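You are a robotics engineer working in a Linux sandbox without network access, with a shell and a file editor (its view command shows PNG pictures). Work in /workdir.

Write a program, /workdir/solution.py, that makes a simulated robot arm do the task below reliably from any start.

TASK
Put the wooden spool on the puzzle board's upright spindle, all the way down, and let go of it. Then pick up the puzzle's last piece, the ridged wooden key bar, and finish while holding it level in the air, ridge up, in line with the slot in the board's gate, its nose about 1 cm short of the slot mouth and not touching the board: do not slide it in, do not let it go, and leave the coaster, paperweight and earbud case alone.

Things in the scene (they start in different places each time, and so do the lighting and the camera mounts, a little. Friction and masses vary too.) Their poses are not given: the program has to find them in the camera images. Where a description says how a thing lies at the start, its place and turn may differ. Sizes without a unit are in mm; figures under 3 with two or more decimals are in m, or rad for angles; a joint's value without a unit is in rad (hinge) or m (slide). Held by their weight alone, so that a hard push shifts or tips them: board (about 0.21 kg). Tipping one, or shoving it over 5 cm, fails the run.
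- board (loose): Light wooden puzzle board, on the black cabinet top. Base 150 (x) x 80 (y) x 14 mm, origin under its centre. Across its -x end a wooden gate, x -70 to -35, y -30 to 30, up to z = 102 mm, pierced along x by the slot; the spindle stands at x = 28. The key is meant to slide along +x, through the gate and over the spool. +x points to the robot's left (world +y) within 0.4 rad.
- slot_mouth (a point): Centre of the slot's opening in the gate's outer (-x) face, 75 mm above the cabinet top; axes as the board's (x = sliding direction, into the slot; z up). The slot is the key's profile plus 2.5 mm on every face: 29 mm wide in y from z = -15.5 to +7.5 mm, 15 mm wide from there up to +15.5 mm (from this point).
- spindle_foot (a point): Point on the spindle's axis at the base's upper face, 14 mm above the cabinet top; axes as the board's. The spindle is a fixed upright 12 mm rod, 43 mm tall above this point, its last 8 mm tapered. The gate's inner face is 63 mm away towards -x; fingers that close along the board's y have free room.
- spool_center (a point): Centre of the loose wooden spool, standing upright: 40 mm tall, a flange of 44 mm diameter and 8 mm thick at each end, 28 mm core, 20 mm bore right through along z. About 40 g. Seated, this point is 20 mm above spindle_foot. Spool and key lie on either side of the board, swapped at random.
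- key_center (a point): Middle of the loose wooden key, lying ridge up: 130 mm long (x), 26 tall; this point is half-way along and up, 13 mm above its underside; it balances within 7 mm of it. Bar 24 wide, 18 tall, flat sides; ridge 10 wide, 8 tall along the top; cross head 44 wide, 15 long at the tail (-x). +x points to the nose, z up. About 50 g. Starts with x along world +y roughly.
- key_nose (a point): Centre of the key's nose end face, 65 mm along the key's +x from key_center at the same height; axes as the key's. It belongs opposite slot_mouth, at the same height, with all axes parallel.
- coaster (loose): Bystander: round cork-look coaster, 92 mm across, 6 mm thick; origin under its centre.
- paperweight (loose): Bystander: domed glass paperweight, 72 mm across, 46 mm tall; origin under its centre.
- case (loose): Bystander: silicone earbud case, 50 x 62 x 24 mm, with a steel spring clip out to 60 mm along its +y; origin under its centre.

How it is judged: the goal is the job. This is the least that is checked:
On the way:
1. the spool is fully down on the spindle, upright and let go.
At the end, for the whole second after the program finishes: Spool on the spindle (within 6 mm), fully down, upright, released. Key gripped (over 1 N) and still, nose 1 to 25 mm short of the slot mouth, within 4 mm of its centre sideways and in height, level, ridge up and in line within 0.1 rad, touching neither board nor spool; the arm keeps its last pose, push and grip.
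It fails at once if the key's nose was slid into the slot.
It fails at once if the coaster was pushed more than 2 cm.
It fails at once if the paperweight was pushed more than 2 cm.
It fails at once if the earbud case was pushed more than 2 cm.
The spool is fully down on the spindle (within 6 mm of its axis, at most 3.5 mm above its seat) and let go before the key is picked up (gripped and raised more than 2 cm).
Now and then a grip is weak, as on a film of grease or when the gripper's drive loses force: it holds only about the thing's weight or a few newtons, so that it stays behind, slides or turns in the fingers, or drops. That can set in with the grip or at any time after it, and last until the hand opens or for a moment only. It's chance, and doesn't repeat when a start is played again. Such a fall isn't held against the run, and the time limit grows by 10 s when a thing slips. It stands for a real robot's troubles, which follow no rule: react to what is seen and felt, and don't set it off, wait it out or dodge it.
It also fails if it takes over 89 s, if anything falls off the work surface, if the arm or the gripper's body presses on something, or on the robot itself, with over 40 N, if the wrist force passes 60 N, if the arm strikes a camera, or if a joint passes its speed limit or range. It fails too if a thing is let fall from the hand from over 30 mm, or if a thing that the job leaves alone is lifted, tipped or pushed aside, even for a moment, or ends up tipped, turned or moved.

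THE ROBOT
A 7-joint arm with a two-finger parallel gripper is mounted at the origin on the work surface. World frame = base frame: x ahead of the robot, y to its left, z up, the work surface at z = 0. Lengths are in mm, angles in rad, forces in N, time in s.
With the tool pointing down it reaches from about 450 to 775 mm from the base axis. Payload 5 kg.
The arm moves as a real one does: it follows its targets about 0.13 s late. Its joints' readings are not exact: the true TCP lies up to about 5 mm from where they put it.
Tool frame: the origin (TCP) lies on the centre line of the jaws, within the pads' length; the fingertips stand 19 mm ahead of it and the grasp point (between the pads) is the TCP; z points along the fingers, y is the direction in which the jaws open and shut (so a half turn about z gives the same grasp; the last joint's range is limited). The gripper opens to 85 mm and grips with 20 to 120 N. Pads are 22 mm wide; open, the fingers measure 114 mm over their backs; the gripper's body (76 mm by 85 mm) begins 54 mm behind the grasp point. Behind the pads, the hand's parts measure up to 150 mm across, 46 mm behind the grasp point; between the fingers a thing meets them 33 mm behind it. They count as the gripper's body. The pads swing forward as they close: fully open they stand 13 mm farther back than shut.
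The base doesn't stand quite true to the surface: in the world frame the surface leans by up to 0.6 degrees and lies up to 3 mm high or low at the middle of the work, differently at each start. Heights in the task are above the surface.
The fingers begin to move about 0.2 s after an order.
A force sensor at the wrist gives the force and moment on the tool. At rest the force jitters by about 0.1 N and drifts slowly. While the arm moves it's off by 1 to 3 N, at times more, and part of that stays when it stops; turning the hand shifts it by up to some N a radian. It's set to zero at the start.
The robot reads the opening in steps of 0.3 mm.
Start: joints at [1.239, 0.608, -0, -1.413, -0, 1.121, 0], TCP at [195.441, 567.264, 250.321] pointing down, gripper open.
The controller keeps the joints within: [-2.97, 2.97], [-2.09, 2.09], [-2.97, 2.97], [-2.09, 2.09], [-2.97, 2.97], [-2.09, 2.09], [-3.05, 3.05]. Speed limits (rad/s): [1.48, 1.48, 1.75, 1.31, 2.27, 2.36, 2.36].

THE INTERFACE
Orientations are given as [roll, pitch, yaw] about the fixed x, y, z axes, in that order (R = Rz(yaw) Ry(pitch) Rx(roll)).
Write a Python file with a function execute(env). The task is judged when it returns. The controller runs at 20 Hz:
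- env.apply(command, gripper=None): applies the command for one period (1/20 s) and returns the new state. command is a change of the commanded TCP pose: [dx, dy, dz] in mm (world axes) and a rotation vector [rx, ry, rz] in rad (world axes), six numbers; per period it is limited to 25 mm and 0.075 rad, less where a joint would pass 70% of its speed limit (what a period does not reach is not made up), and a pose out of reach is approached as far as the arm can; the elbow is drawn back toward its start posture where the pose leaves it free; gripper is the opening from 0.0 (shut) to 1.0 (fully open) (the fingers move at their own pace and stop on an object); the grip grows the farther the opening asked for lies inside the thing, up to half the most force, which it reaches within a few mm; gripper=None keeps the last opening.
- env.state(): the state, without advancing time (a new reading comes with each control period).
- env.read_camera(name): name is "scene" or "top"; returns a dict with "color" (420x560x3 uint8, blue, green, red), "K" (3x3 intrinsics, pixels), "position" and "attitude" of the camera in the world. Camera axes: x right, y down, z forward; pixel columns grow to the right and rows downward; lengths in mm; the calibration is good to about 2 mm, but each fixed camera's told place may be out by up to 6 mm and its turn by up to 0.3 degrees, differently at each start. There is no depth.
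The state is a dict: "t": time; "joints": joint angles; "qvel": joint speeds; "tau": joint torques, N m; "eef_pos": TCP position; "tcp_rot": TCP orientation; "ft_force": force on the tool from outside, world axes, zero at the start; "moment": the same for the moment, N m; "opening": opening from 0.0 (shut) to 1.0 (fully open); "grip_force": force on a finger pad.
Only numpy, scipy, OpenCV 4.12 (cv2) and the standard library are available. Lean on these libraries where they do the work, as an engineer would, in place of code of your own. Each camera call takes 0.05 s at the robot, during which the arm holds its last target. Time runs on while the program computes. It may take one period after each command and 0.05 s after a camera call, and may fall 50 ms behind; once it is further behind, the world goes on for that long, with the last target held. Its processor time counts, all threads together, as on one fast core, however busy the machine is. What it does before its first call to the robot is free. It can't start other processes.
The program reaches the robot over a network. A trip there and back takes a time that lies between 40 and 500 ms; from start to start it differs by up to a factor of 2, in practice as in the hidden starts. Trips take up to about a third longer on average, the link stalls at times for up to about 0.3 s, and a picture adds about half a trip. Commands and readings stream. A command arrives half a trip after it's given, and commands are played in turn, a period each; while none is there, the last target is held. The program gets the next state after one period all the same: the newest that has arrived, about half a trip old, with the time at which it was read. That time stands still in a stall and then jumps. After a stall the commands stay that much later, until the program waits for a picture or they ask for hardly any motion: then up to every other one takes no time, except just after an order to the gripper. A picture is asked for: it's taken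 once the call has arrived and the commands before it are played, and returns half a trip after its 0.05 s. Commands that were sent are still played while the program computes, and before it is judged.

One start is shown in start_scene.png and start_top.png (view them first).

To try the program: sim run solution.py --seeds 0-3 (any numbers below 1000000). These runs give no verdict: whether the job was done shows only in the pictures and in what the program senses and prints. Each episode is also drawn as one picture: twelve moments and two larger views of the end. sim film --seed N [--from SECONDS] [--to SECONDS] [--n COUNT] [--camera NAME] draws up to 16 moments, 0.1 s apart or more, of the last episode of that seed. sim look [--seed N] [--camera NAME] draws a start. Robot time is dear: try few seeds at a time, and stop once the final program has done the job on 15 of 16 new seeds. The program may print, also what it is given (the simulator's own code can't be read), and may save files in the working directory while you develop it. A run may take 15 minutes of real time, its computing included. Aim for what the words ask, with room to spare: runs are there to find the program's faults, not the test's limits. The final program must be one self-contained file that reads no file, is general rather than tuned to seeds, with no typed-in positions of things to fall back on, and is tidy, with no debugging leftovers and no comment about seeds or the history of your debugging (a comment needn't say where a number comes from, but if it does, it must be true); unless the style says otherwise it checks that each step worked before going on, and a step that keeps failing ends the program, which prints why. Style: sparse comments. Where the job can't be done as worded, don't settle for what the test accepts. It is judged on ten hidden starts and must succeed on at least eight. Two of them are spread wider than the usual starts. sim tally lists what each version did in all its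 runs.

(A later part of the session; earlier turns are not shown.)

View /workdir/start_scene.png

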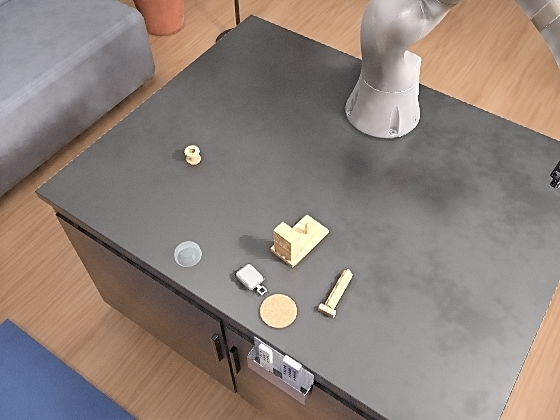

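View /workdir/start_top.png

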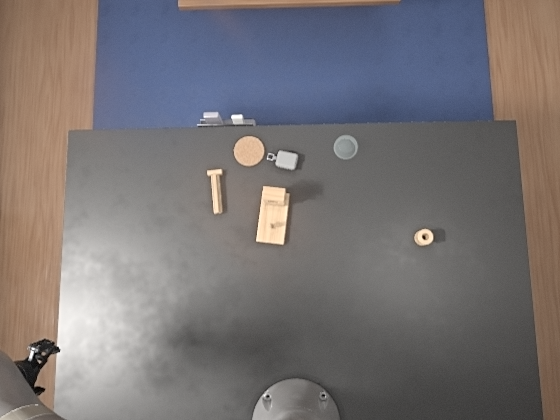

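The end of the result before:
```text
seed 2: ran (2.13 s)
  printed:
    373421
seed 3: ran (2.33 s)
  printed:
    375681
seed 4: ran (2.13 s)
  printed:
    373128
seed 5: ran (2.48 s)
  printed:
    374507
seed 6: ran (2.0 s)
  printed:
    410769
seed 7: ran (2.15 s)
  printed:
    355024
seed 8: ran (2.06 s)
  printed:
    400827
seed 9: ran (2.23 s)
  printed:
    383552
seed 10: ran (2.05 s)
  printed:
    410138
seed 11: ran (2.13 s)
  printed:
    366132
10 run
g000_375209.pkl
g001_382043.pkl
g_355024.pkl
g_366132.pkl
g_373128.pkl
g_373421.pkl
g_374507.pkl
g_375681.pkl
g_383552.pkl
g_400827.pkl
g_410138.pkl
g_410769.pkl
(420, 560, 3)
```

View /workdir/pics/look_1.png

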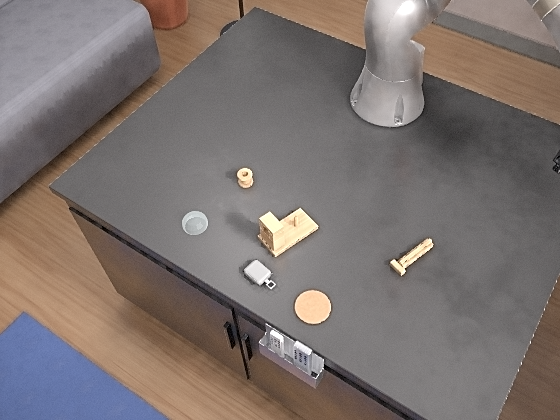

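```bash
cd /workdir/data; i=0; for k in g001_382043 g000_375209 g_373421 g_375681 g_373128 g_374507 g_410769 g_355024 g_400827 g_383552 g_410138 g_366132; do mv $k.pkl s$i.pkl; i=$((i+1)); done; cd ..
cat > mont.py <<'E'
import pickle,cv2,numpy as np
for n in ('top','scene'):
    ims=[pickle.load(open(f'data/s{i}.pkl','rb'))[n][0]['color'] for i in range(12)]
    cv2.imwrite(f'pics/m_{n}.png',np.vstack([np.hstack(ims[r*3:r*3+3]) for r in range(4)]))
E
python3 mont.py
```

View /workdir/pics/m_top.png

View /workdir/pics/m_scene.png

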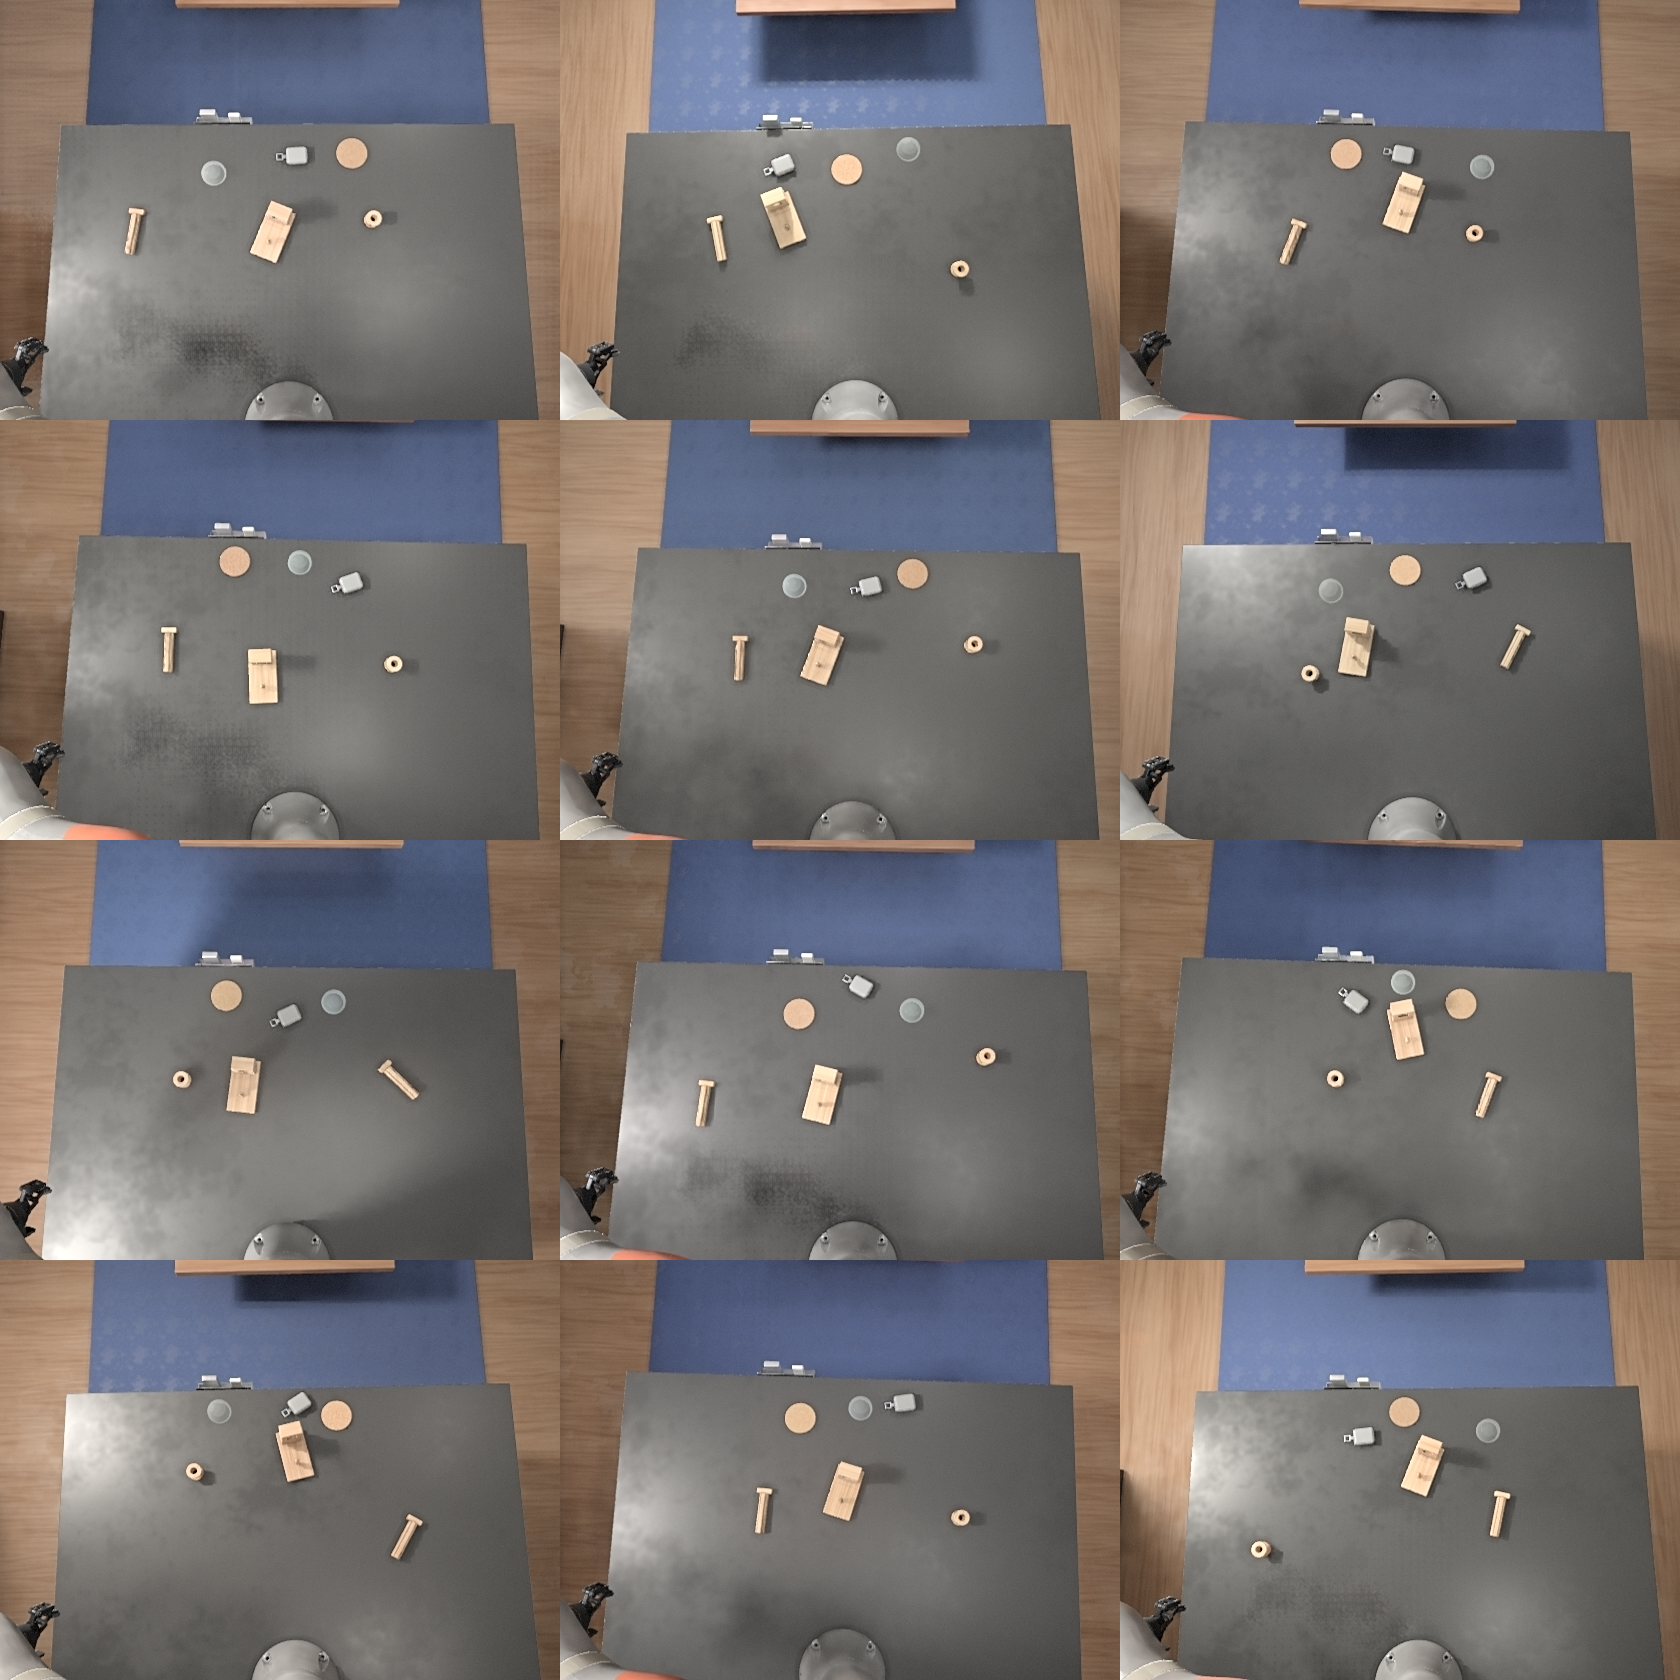

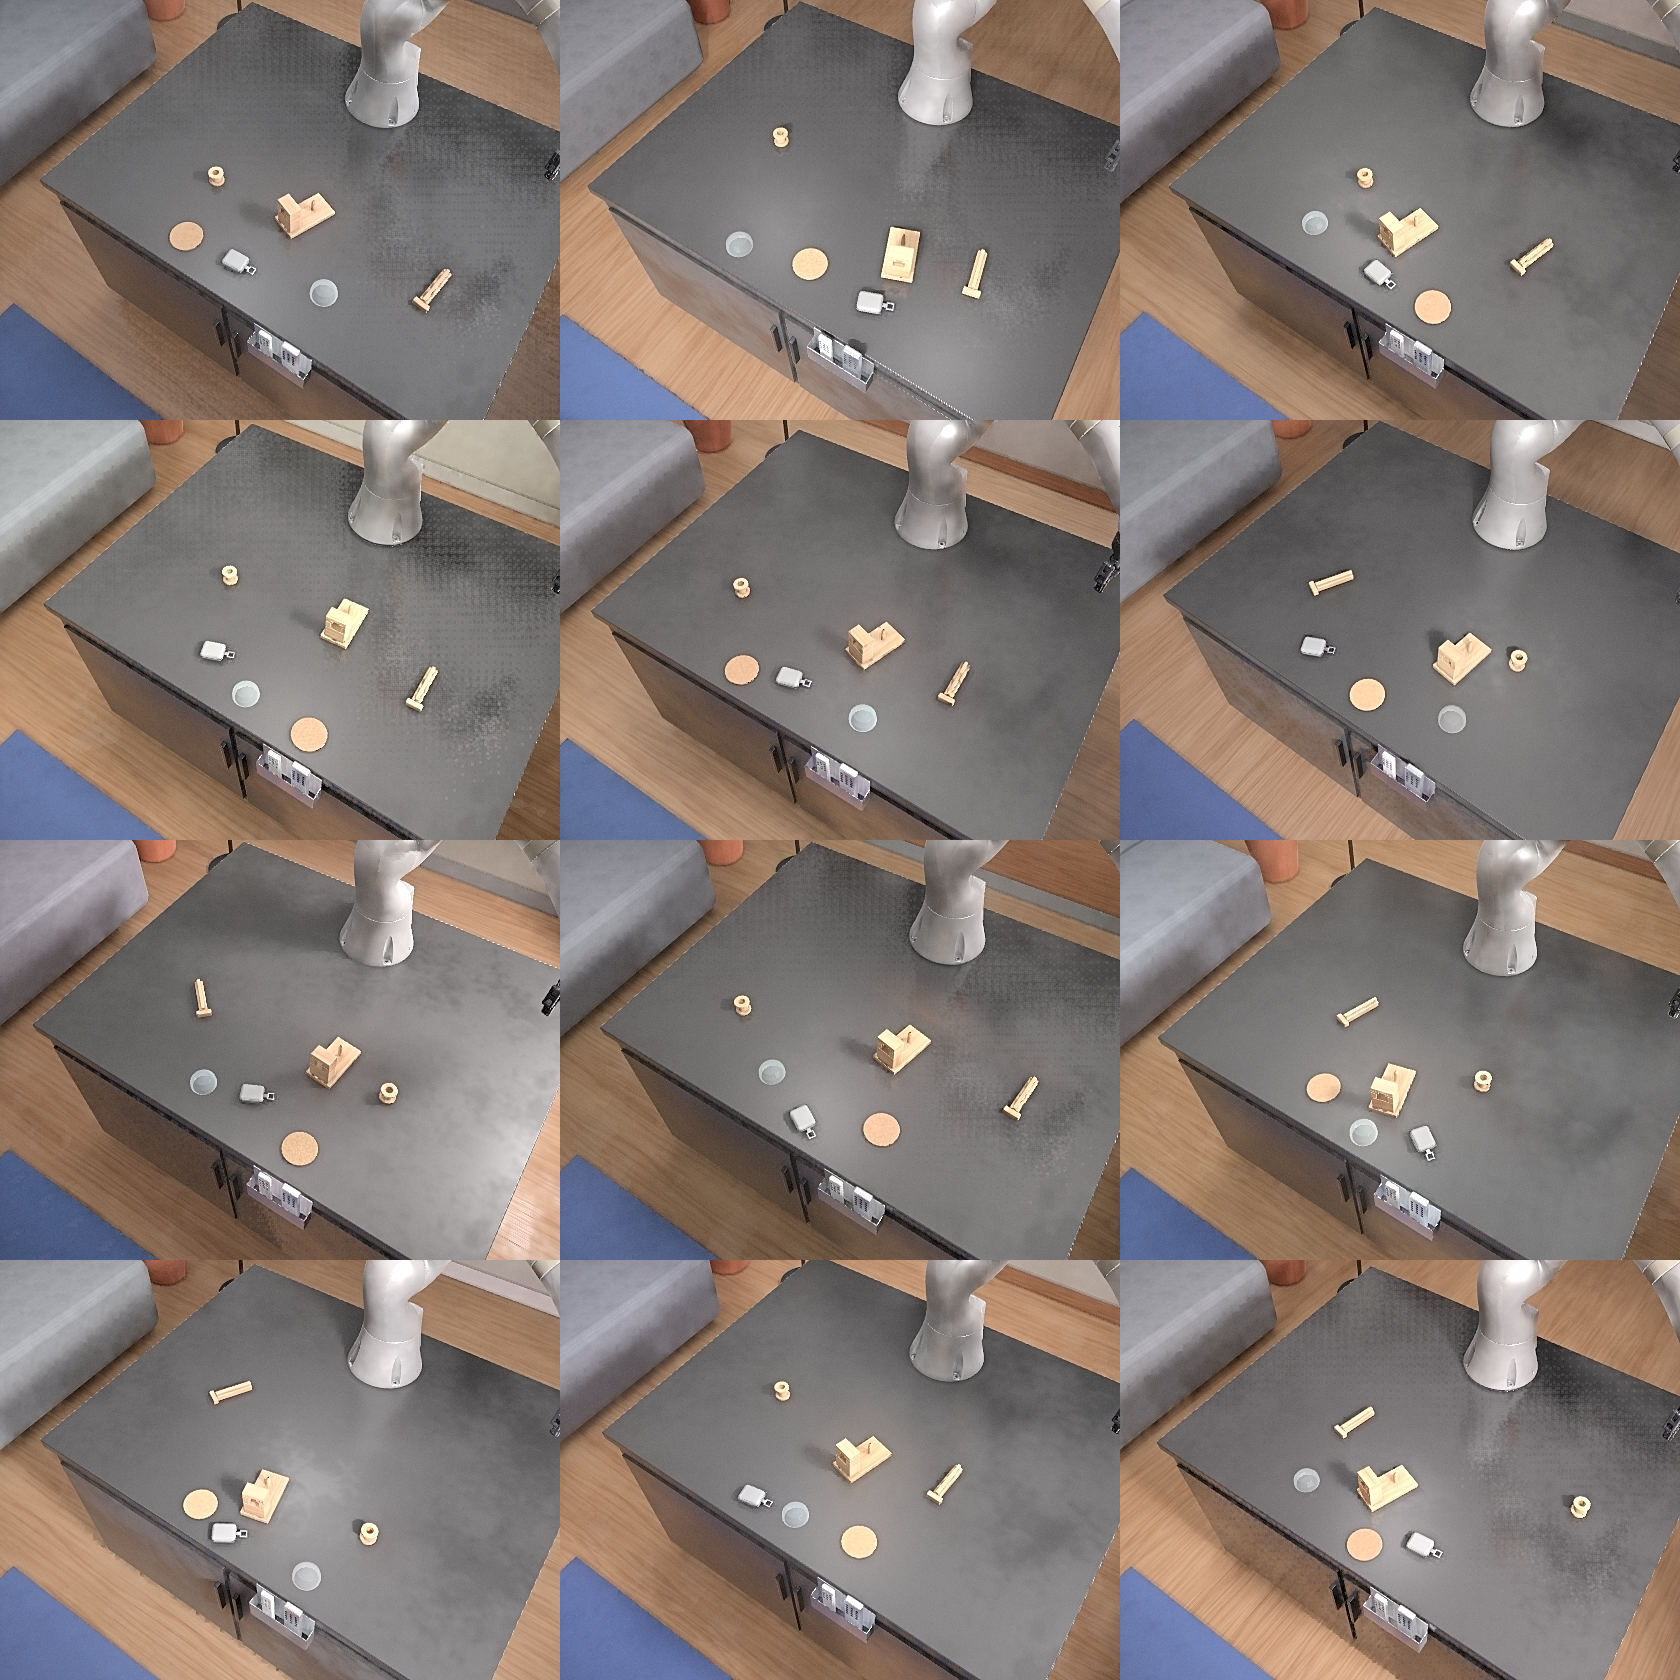

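```bash
cd /workdir; cat > zoom.py <<'E'
import pickle,cv2,numpy as np
from scipy.spatial.transform import Rotation as R
rows=[]
for i,(n,pts) in enumerate([('top',[(272,230),(135,230),(373,218)]),('scene',[(303,215),(432,288),(216,176)])]):
    im=pickle.load(open('data/s0.pkl','rb'))[n][0]['color']
    rows.append(np.hstack([cv2.resize(im[y-36:y+36,x-36:x+36],None,fx=7,fy=7,interpolation=cv2.INTER_NEAREST) for x,y in pts]))
im=pickle.load(open('data/s3.pkl','rb'))['scene'][0]['color']
rows.append(np.hstack([cv2.resize(im[y-36:y+36,x-36:x+36],None,fx=7,fy=7,interpolation=cv2.INTER_NEAREST) for x,y in [(343,203),(422,268),(230,155)]]))
cv2.imwrite('pics/z.png',np.vstack(rows))
d=pickle.load(open('data/s0.pkl','rb'))
a,b=d['top'][0]['color'].astype(float),d['top'][1]['color'].astype(float)
print((a-b).std(), d['top'][0]['position'],d['top'][1]['position'])
print(a[240,245:290].astype(int).T)
for i in range(12):
    c=pickle.load(open(f'data/s{i}.pkl','rb'))['top'][0]
    im=c['color'].astype(int); m=((im[...,2]-im[...,0])>35).astype(np.uint8)
    n,l,st,ce=cv2.connectedComponentsWithStats(m)
    Rm=R.from_euler('xyz',c['attitude']).as_matrix();o=[]
    for k in range(1,n):
        if 100<st[k,4]<2500:
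            r=Rm@np.linalg.solve(c['K'],[*ce[k],1]);p=c['position']+r*(25-c['position'][2])/r[2]
            if abs(p[1])<600 and p[0]<950:o.append((int(st[k,4]),int(p[0]),int(p[1])))
    print(i,o)
E
python3 zoom.py
```

View /workdir/pics/z.png

```text
2.0900827866025793 [ 382.0432594    -7.03766783 1296.28840386] [ 382.0432594    -7.03766783 1296.28840386]
[[125 125 126 119 115 115 112  99  74 114 212 208 197 188 191 192 193 191
  190 190 180 192 203 127 100 136 165 174 183 178 175 167 159 174 177 175
  177 179 182 156  85  51  65  84  84]
 [128 128 129 121 118 119 117 106  86 131 235 235 228 221 225 226 227 225
  224 223 214 225 235 159 132 167 196 206 215 210 208 200 192 207 209 207
  209 209 209 179 103  63  73  89  88]
 [130 130 131 124 121 122 121 113  97 148 255 255 255 252 255 255 255 255
  255 255 249 255 255 195 168 204 233 243 252 248 246 238 230 244 247 244
  245 245 242 206 124  77  81  94  91]]
0 [(761, 765, -184), (1575, 536, 43), (461, 547, 441), (226, 570, -238)]
1 [(773, 717, 19), (1502, 575, 203), (457, 523, 393), (235, 419, -296)]
2 [(750, 767, 189), (1544, 622, 14), (452, 508, 334), (219, 537, -189), (364, 27, 535)]
3 [(731, 779, 191), (395, 512, 372), (1517, 442, 98), (207, 485, -273), (1089, 4, 527)]
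4 [(721, 771, -166), (1519, 524, 95), (410, 520, 336), (233, 560, -340), (306, 20, 554)]
5 [(738, 765, 10), (1484, 540, 154), (354, 538, -299), (183, 467, 284)]
6 [(743, 760, 183), (1555, 498, 126), (450, 519, -315), (219, 512, 302)]
7 [(747, 698, 173), (251, 585, -365), (1533, 463, 96), (439, 436, 432), (618, 18, 560)]
8 [(742, 736, -156), (1585, 654, 5), (195, 507, 199), (445, 476, -234)]
9 [(758, 767, -138), (1564, 661, -10), (221, 610, 280), (475, 408, -321)]
10 [(764, 724, 144), (1566, 512, 10), (431, 456, 243), (230, 444, -327), (471, -13, 549)]
11 [(726, 768, 34), (1557, 605, -19), (467, 466, -234), (227, 367, 442), (156, 20, 548)]
```

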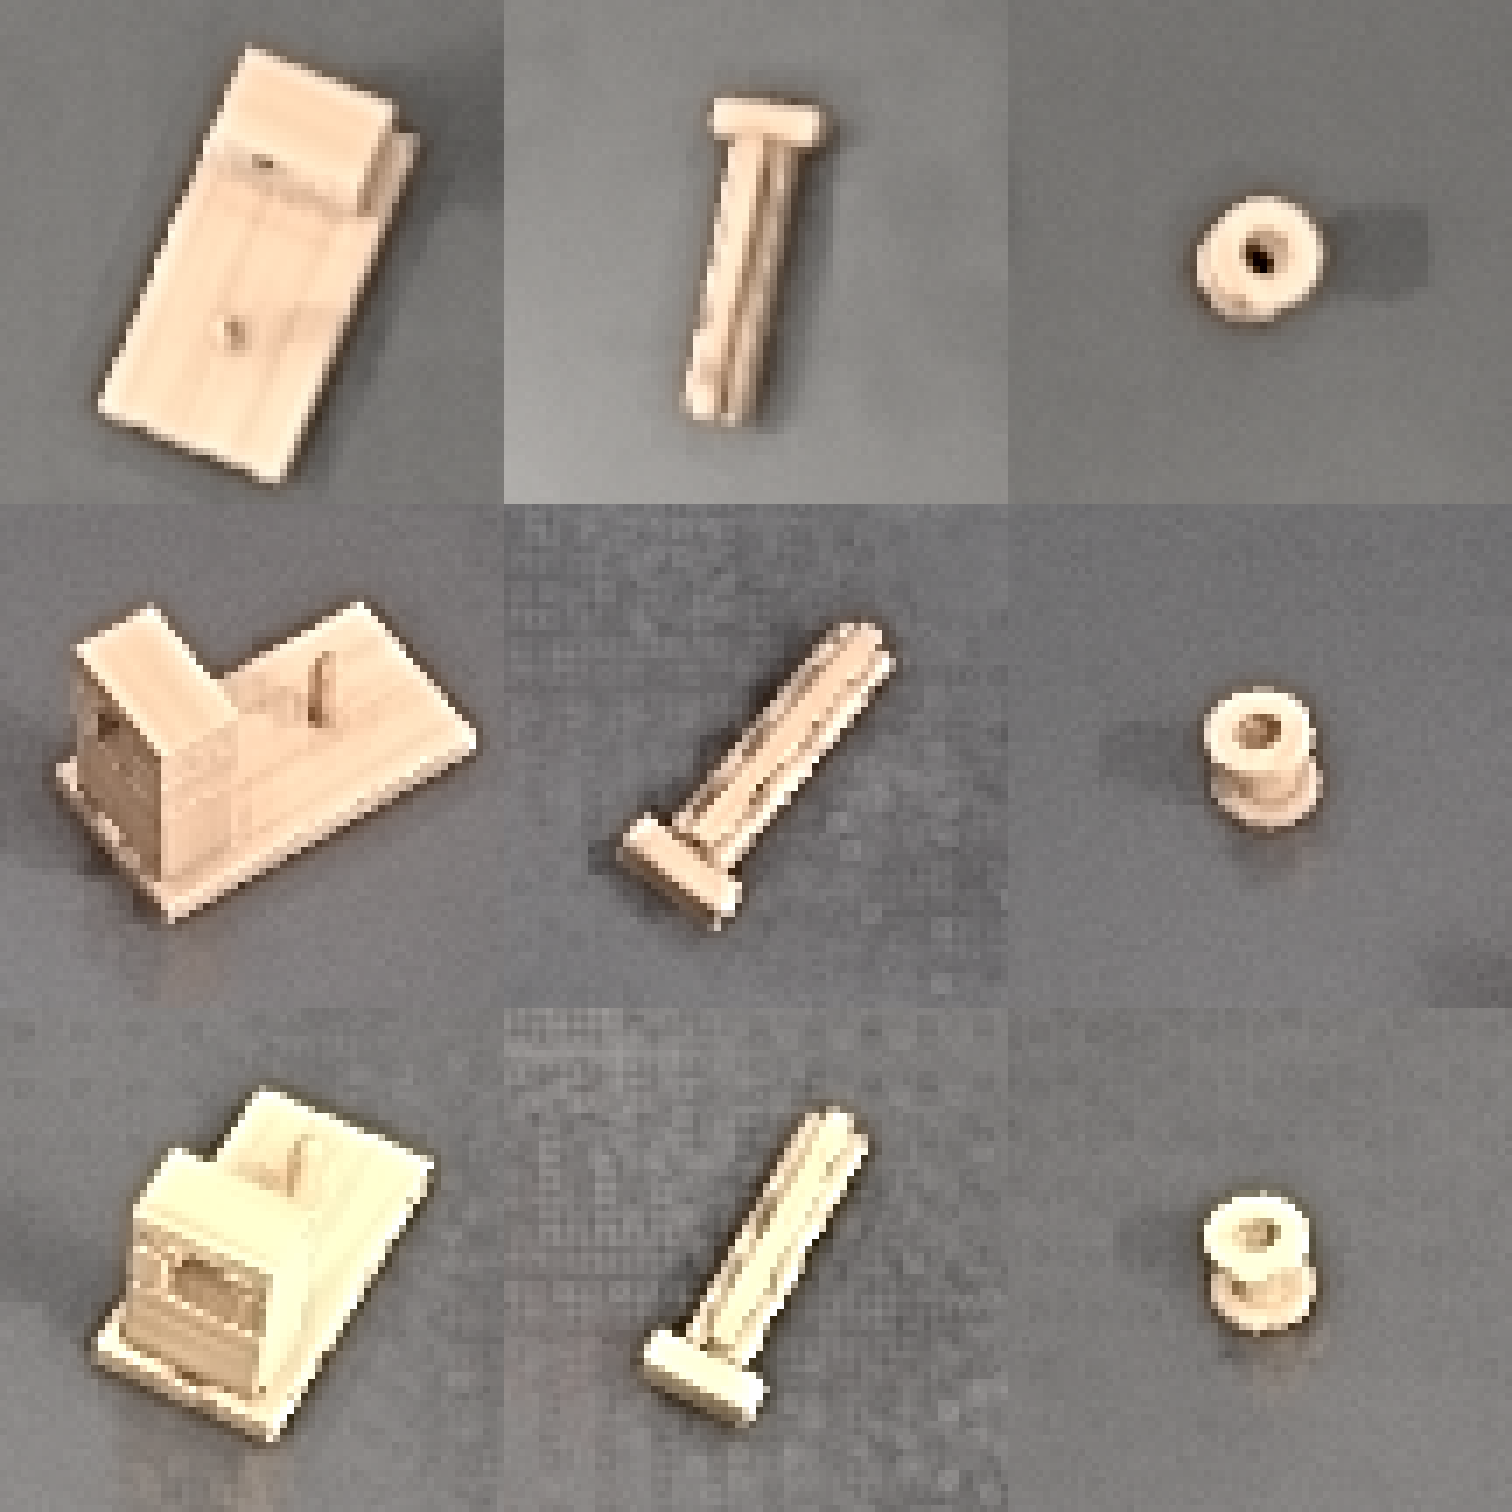

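```bash
cd /workdir; cat > vis.py <<'E'
import itertools

import cv2
import numpy as np
from scipy.ndimage import map_coordinates
from scipy.optimize import least_squares
from scipy.spatial.transform import Rotation

cv2.setNumThreads(1)

UP = np.array([0.0, 0.0, 1.0])


# ---------------------------------------------------------------- geometry

def rot(x=0.0, y=0.0, z=0.0):
    return Rotation.from_rotvec([x, y, z]).as_matrix()


def frame(position=(0, 0, 0), rotation=np.eye(3)):
    T = np.eye(4)
    T[:3, :3], T[:3, 3] = rotation, position
    return T


def place(T, points):
    return np.asarray(points, float) @ T[:3, :3].T + T[:3, 3]


def nudged(T, d):
    """T shifted by d[:3] and turned by d[3:], both in its own axes."""
    return T @ frame(d[:3], cv2.Rodrigues(np.asarray(d[3:], float))[0])


def heading(T):
    return np.arctan2(T[1, 0], T[0, 0])


def box(xs, ys, zs):
    return np.array(list(itertools.product(xs, ys, zs)), float)


def drum(radius, zs, x=0.0):
    angles = np.linspace(0, 2 * np.pi, 24, endpoint=False)
    return np.array([[x + radius * np.cos(a), radius * np.sin(a), z] for a in angles for z in zs])


# Shapes are unions of convex parts; key and spool have their origin at their centre.
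BOARD = [box((-75, 75), (-40, 40), (0, 14)), box((-70, -35), (-30, 30), (14, 102)), drum(6, (14, 53), 28)]
SPOOL = [drum(22, (-20, -12)), drum(14, (-12, 12)), drum(22, (12, 20))]
KEY = [box((-50, 65), (-12, 12), (-13, 5)), box((-50, 65), (-5, 5), (5, 13)), box((-65, -50), (-22, 22), (-13, 13))]


# ------------------------------------------------------------------ vision

EDGE_BLOOM = 0.0


class View:
    """One picture, with the pose of its camera."""

    def __init__(self, shot, pose=None):
        self.K = np.asarray(shot["K"], float)
        told = frame(shot["position"], Rotation.from_euler("xyz", shot["attitude"]).as_matrix())
        self.pose = told if pose is None else pose
        self.color = shot["color"]
        blue, green, red = cv2.split(shot["color"].astype(np.float32))
        self.warmth = red - blue
        self.tone = red - 0.6 * blue
        self.wood = np.clip((self.warmth - 18) / 22, 0, 1) * (green > 0.62 * red)

    def project(self, points, pose=None):
        pose = self.pose if pose is None else pose
        p = (points - pose[:3, 3]) @ pose[:3, :3] @ self.K.T
        return p[:, :2] / p[:, 2:]

    def outline(self, shape, T):
        """Samples of the silhouette: model points, their pixels and outward normals."""
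        hulls = []
        for part in shape:
            px = self.project(place(T, part))
            a = cv2.convexHull(px.astype(np.float32), returnPoints=False).ravel()
            a = np.append(a, a[0])
            step = np.diff(px[a], axis=0)
            length = np.linalg.norm(step, axis=1) + 1e-9
            normal = np.c_[step[:, 1], -step[:, 0]] / length[:, None]
            hulls.append((part[a], px[a], normal, np.r_[0, np.cumsum(length)]))
        points, normals = [], []
        for i, (corners, _, normal, arc) in enumerate(hulls):
            s = np.arange(0.5, arc[-1], 1.0)
            p = np.column_stack([np.interp(s, arc, c) for c in corners.T])
            n = normal[np.searchsorted(arc, s) - 1]
            probe = self.project(place(T, p))
            free = np.ones(len(s), bool)
            for j, (_, px, sides, _) in enumerate(hulls):
                for out in (0.2, 2.0) if j != i else ():
                    free &= ((probe + out * n) @ sides.T - (px[:-1] * sides).sum(1)).max(1) > 0
            points.append(p[free])
            normals.append(n[free])
        points = np.vstack(points)
        return points, self.project(place(T, points)), np.vstack(normals)

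    def edges(self, shape, T, reach):
        """Wood-to-background edges within reach pixels of the silhouette."""
        points, px, normals = self.outline(shape, T)
        s = np.arange(-reach - 1, reach + 1.01, 0.25)
        profile = sample(self.tone, px[:, None] + s[:, None] * normals[:, None])
        drop = profile[:, :-6] - profile[:, 6:]
        k = drop[:, 1:-1].argmax(1) + 1
        a, b, c = (drop[np.arange(len(k)), k + i] for i in (-1, 0, 1))
        offset = s[k + 3] + 0.125 * np.clip((a - c) / np.minimum(a - 2 * b + c, -1e-6), -1, 1)
        found = px + (offset - EDGE_BLOOM)[:, None] * normals
        inside, outside = (sample(self.warmth, found + d * normals) for d in (-1.5, 2.5))
        good = (b >= a) & (b >= c) & (b > 18) & (inside > 28) & (inside - outside > 15)
        return points[good], found[good], normals[good], offset[good] - EDGE_BLOOM, len(points)

    def support(self, shape, T):
        """Share of the silhouette that lies on an edge."""
        *_, offset, count = self.edges(shape, T, 2.0)
        return np.sum(np.abs(offset) < 0.8) / count


def sample(image, px):
    return map_coordinates(image, [px[..., 1], px[..., 0]], order=1, mode="nearest")


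def fit(views, things, camera_spread=np.zeros(6), reaches=(4.0, 2.5, 1.5)):
    """Fit (shape, pose, spread) things to the edges; spread is each axis' prior deviation, 0 if fixed."""
    starts = [T for _, T, _ in things] + [v.pose for v in views]
    spread = np.array([s for _, _, s in things] + [camera_spread] * len(views), float)
    free = spread > 0

    def poses(x):
        d = np.zeros_like(spread)
        d[free] = x * spread[free]
        return [nudged(T, e) for T, e in zip(starts, d)]

    def residuals(x, matches):
        P = poses(x)
        r = np.concatenate([((views[j].project(place(P[i], p), P[len(things) + j]) - found) * n).sum(1)
                            for i, j, p, found, n in matches])
        return np.r_[np.sign(r) * np.sqrt(np.log1p((r / 0.5) ** 2)), x]

    x = np.zeros(free.sum())
    for reach in reaches:
        P = poses(x)
        matches = [(i, j, *view.edges(shape, P[i], reach)[:3])
                   for i, (shape, _, _) in enumerate(things) for j, view in enumerate(views)]
        x = least_squares(residuals, x, args=(matches,), method="lm", max_nfev=8 * (len(x) + 1), ftol=1e-3).x
        for view, pose in zip(views, poses(x)[len(things):]):
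            view.pose = pose
    return poses(x)[:len(things)]


ON_TABLE = (15, 15, 0, 0, 0, 0.2)
CELL = 3.0
MAP_CORNER = np.array([150.0, -700.0])
MAP_SIZE = (260, 467)


def candidates(view, shape, rests, level, count):
    """Best matches of the shape's footprint, in each resting pose, to the wood seen at a given level."""
    grid = np.indices(MAP_SIZE).reshape(2, -1).T * CELL + MAP_CORNER
    px = view.project(np.c_[grid, np.full(len(grid), level)]).astype(np.float32).reshape(*MAP_SIZE, 2)
    wood = cv2.remap(view.wood.astype(np.float32), px, None, cv2.INTER_LINEAR)
    half, found = 32, []
    for rest in rests:
        mask = np.zeros((2 * half + 1,) * 2, np.uint8)
        for part in shape:
            corners = (place(rest, part)[:, 1::-1] / CELL + half) * 16
            cv2.fillConvexPoly(mask, cv2.convexHull(corners.astype(np.int32)), 1, shift=4)
        ring = cv2.dilate(mask, np.ones((9, 9), np.uint8)) - mask
        kernel = (mask / mask.sum() - ring / ring.sum()).astype(np.float32)
        score = cv2.filter2D(wood, -1, kernel, borderType=cv2.BORDER_CONSTANT)
        for _ in range(2):
            _, best, _, (col, row) = cv2.minMaxLoc(score)
            found.append((best, frame([*(MAP_CORNER + CELL * np.array([row, col])), 0]) @ rest))
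            cv2.circle(score, (col, row), 12, -1, -1)
    return [T for _, T in sorted(found, key=lambda f: -f[0])[:count]]


def turns(rest, count, span=2 * np.pi):
    return [frame(rotation=rot(z=a)) @ rest for a in np.arange(count) * span / count]


def search(views, shape, rests, level, count, spread=ON_TABLE):
    """Pose and support of the best fit anywhere on the surface; views[0] is the one searched."""
    best = (None, -1.0)
    for T in candidates(views[0], shape, rests, level, count):
        fits = [fit([v], [(shape, T, spread)], reaches=(6.0, 3.0))[0] for v in views]
        support = np.mean([v.support(shape, F) for v, F in zip(views, fits)])
        if support > best[1]:
            best = (fits[0], support)
    return best
E
cat > t1.py <<'E'
from vis import *
import vis,pickle,time,sys
def draw(v,things,z=6,h=40):
    out=[]
    for sh,T in things:
        c=v.project(T[None,:3,3])[0].astype(int)
        im=cv2.getRectSubPix(v.color,(2*h+1,2*h+1),(float(c[0]),float(c[1])))
        im=cv2.resize(im,None,fx=z,fy=z,interpolation=cv2.INTER_CUBIC)
        for p in v.outline(sh,T)[1]: cv2.circle(im,tuple(((p-c+h+.5)*z).astype(int)),1,(255,0,0),-1)
        for p in v.edges(sh,T,1.5)[1]: cv2.circle(im,tuple(((p-c+h+.5)*z).astype(int)),1,(0,160,0),-1)
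        out.append(im)
    return np.hstack(out)
if __name__=='__main__':
  for i in range(12):
    d=pickle.load(open(f'data/s{i}.pkl','rb'));t=time.process_time()
    V=[View(d['top'][0]),View(d['scene'][0])];P0=[v.pose for v in V]
    B,sb=search(V,BOARD,turns(frame(),36),14,4)
    Ky,sk=search(V,KEY,turns(frame([0,0,13]),36),16,4)
    S,ss=search(V,SPOOL,[frame([0,0,20])],25,2,(15,15,0,0,0,0))
    t1=time.process_time()-t
    th=[(BOARD,B,ON_TABLE),(KEY,Ky,ON_TABLE),(SPOOL,S,(15,15,0,0,0,0))]
    P=fit(V,th,(3,3,3,.003,.003,.003),(6,4,2.5,1.5))
    print(i,'%.2f %.2f'%(t1,time.process_time()-t),np.round([sb,sk,ss],2),[ (np.round(T[:2,3]).tolist(),round(float(heading(T)),2)) for T in P],'shift',np.round(P[0][:2,3]-B[:2,3],1))
    print('    ',[('%.2f %.2f %.2f'%(v.support(t[0],T),v.edges(t[0],T,1.5)[3].mean(),v.edges(t[0],T,1.5)[3].std())) for v in V for t,T in zip(th,P)])
    if i in(0,3): cv2.imwrite(f'pics/f{i}.png',np.vstack([draw(v,[(t[0],T) for t,T in zip(th,P)]) for v in V]))
E
OMP_NUM_THREADS=1 python3 t1.py
```

View /workdir/pics/f0.png

```text
0 1.88 2.04 [0.93 0.62 0.9 ] [([529.0, 44.0], 2.75), ([535.0, 445.0], 3.01), ([567.0, -241.0], 0.0)] shift [-6.5 -2. ]
     ['0.99 0.16 0.21', '0.63 -0.54 0.42', '1.00 0.09 0.18', '0.85 -0.18 0.36', '0.63 -0.09 0.32', '0.82 -0.17 0.31']
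1 1.73 1.86 [0.88 0.79 1.  ] [([576.0, 201.0], -2.78), ([522.0, 393.0], -2.94), ([420.0, -301.0], 0.0)] shift [ 0.6 -3.8]
     ['0.89 0.05 0.16', '0.80 -0.52 0.32', '1.00 -0.02 0.21', '0.86 0.01 0.15', '0.74 -0.07 0.25', '1.00 -0.08 0.20']
2 1.72 1.85 [0.84 0.73 0.98] [([611.0, 15.0], 2.82), ([494.0, 338.0], 2.82), ([529.0, -190.0], 0.0)] shift [-10.4  -1. ]
     ['0.99 0.08 0.14', '0.88 -0.26 0.32', '1.00 -0.01 0.20', '0.71 -0.17 0.37', '0.59 -0.28 0.33', '0.95 -0.14 0.23']
3 1.69 1.83 [0.73 0.64 0.75] [([440.0, 100.0], -3.07), ([511.0, 378.0], -3.11), ([485.0, -273.0], 0.0)] shift [-1.8  1. ]
     ['0.99 0.10 0.13', '0.77 -0.43 0.27', '1.00 0.03 0.22', '0.43 -0.16 0.40', '0.50 -0.10 0.37', '0.50 -0.01 0.23']
4 1.67 1.80 [0.94 0.62 0.95] [([524.0, 98.0], 2.81), ([517.0, 341.0], -3.12), ([565.0, -343.0], 0.0)] shift [0.8 0.1]
     ['1.00 0.10 0.22', '0.65 -0.61 0.39', '0.98 -0.05 0.29', '0.85 -0.22 0.43', '0.63 -0.14 0.30', '0.90 -0.13 0.30']
5 1.66 1.78 [0.98 0.78 0.8 ] [([537.0, 149.0], 2.97), ([535.0, -309.0], 2.64), ([465.0, 279.0], 0.0)] shift [-1.5 -5.9]
     ['0.98 0.03 0.25', '0.68 -0.33 0.40', '0.88 -0.17 0.36', '0.98 -0.06 0.17', '0.91 -0.24 0.19', '0.70 -0.17 0.21']
6 1.69 1.82 [0.9  0.78 0.86] [([502.0, 127.0], 3.05), ([523.0, -322.0], -2.34), ([517.0, 302.0], 0.0)] shift [ 4.  -0.4]
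     ['1.00 0.09 0.22', '0.80 -0.25 0.43', '1.00 -0.04 0.25', '0.83 -0.15 0.34', '0.75 -0.05 0.35', '0.72 -0.31 0.47']
7 1.67 1.78 [0.85 0.59 0.98] [([460.0, 99.0], 2.92), ([428.0, 438.0], 3.06), ([583.0, -366.0], 0.0)] shift [-3.2  0.5]
     ['0.99 0.13 0.18', '0.64 -0.59 0.45', '1.00 -0.02 0.15', '0.70 -0.23 0.47', '0.55 -0.10 0.33', '0.95 -0.16 0.28']
8 1.74 1.84 [0.8  0.71 0.78] [([648.0, 1.0], -2.91), ([467.0, -239.0], 2.79), ([505.0, 197.0], 0.0)] shift [-3.7 -3.4]
     ['0.99 0.11 0.16', '0.90 -0.23 0.34', '1.00 -0.00 0.28', '0.61 -0.28 0.54', '0.53 -0.28 0.41', '0.57 -0.03 0.28']
9 1.67 1.79 [0.93 0.84 0.7 ] [([652.0, -13.0], -2.92), ([397.0, -326.0], 2.6), ([603.0, 280.0], 0.0)] shift [-5.9 -1.5]
     ['1.00 0.08 0.14', '0.91 -0.27 0.31', '0.90 -0.13 0.21', '0.86 -0.10 0.18', '0.77 -0.20 0.22', '0.53 -0.17 0.26']
10 1.75 1.86 [0.84 0.73 0.91] [([512.0, 12.0], 2.86), ([451.0, 248.0], 3.07), ([446.0, -327.0], 0.0)] shift [0.1 1. ]
     ['0.99 0.16 0.20', '0.90 -0.26 0.28', '0.98 -0.04 0.22', '0.70 -0.24 0.42', '0.53 -0.19 0.27', '0.88 -0.22 0.27']
11 1.72 1.82 [0.87 0.77 0.62] [([603.0, -19.0], 2.77), ([464.0, -237.0], 2.92), ([368.0, 447.0], 0.0)] shift [ 0.7 -0.7]
     ['0.99 0.14 0.17', '0.92 -0.14 0.26', '0.93 -0.04 0.34', '0.77 -0.15 0.31', '0.60 -0.28 0.19', '0.30 -0.20 0.29']
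```

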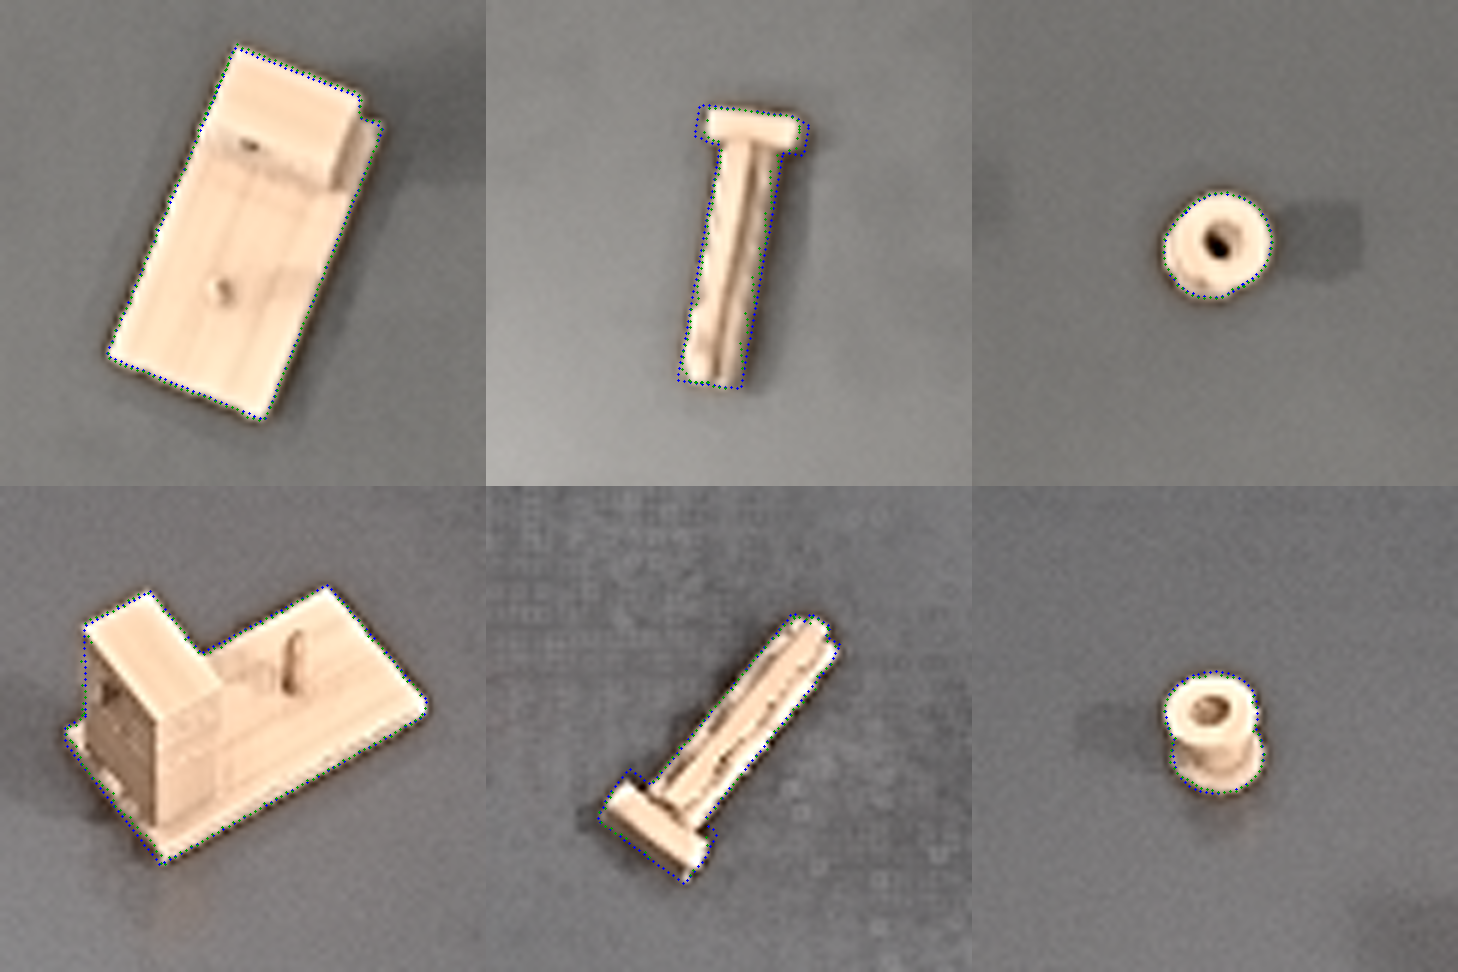

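```bash
cd /workdir; cat > t2.py <<'E'
from t1 import *
st=[]
for i in range(12):
    d=pickle.load(open(f'data/s{i}.pkl','rb'))
    V=[View(d['top'][0]),View(d['scene'][0])]
    B,sb=search(V,BOARD,turns(frame(),36),14,4)
    Ky,sk=search(V,KEY,turns(frame([0,0,13]),36),16,4)
    S,ss=search(V,SPOOL,[frame([0,0,20])],25,2,(15,15,0,0,0,0))
    th=[(BOARD,B,ON_TABLE),(KEY,Ky,ON_TABLE),(SPOOL,S,(15,15,0,0,0,0))]
    P=fit(V,th,(3,3,3,.003,.003,.003),(6,4,2.5,1.5)); st.append((V,P))
pickle.dump(st,open('data/st.pkl','wb'))
for top in (5,9,13):
    K2=KEY[:2]+[box((-65, -50), (-22, 22), (-13, top))];r=[]
    for V,P in st:
        for v in V:
            T=fit([v],[(K2,P[1],ON_TABLE)])[0]; o=v.edges(K2,T,2)[3]; r.append((v.support(K2,T),o.mean(),o.std()))
    print(top,np.mean(r[::2],0),np.mean(r[1::2],0))
rows=[]
for i in (1,3,5,6,9,11):
    V,P=st[i]
    rows.append(np.hstack([draw(V[0],[(KEY,P[1])],8,30),draw(V[1],[(KEY,P[1]),(SPOOL,P[2])],8,30)]))
cv2.imwrite('pics/z.png',np.vstack(rows[:4]))
E
OMP_NUM_THREADS=1 python3 t2.py
```

View /workdir/pics/z.png

```text
5 [ 0.84395439 -0.32847201  0.37184728] [ 0.67943346 -0.16871821  0.34352476]
9 [ 0.82134497 -0.36879485  0.38537305] [ 0.65366417 -0.17961522  0.38471341]
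13 [ 0.78939128 -0.41076362  0.42324665] [ 0.64499889 -0.16669796  0.36147418]
```

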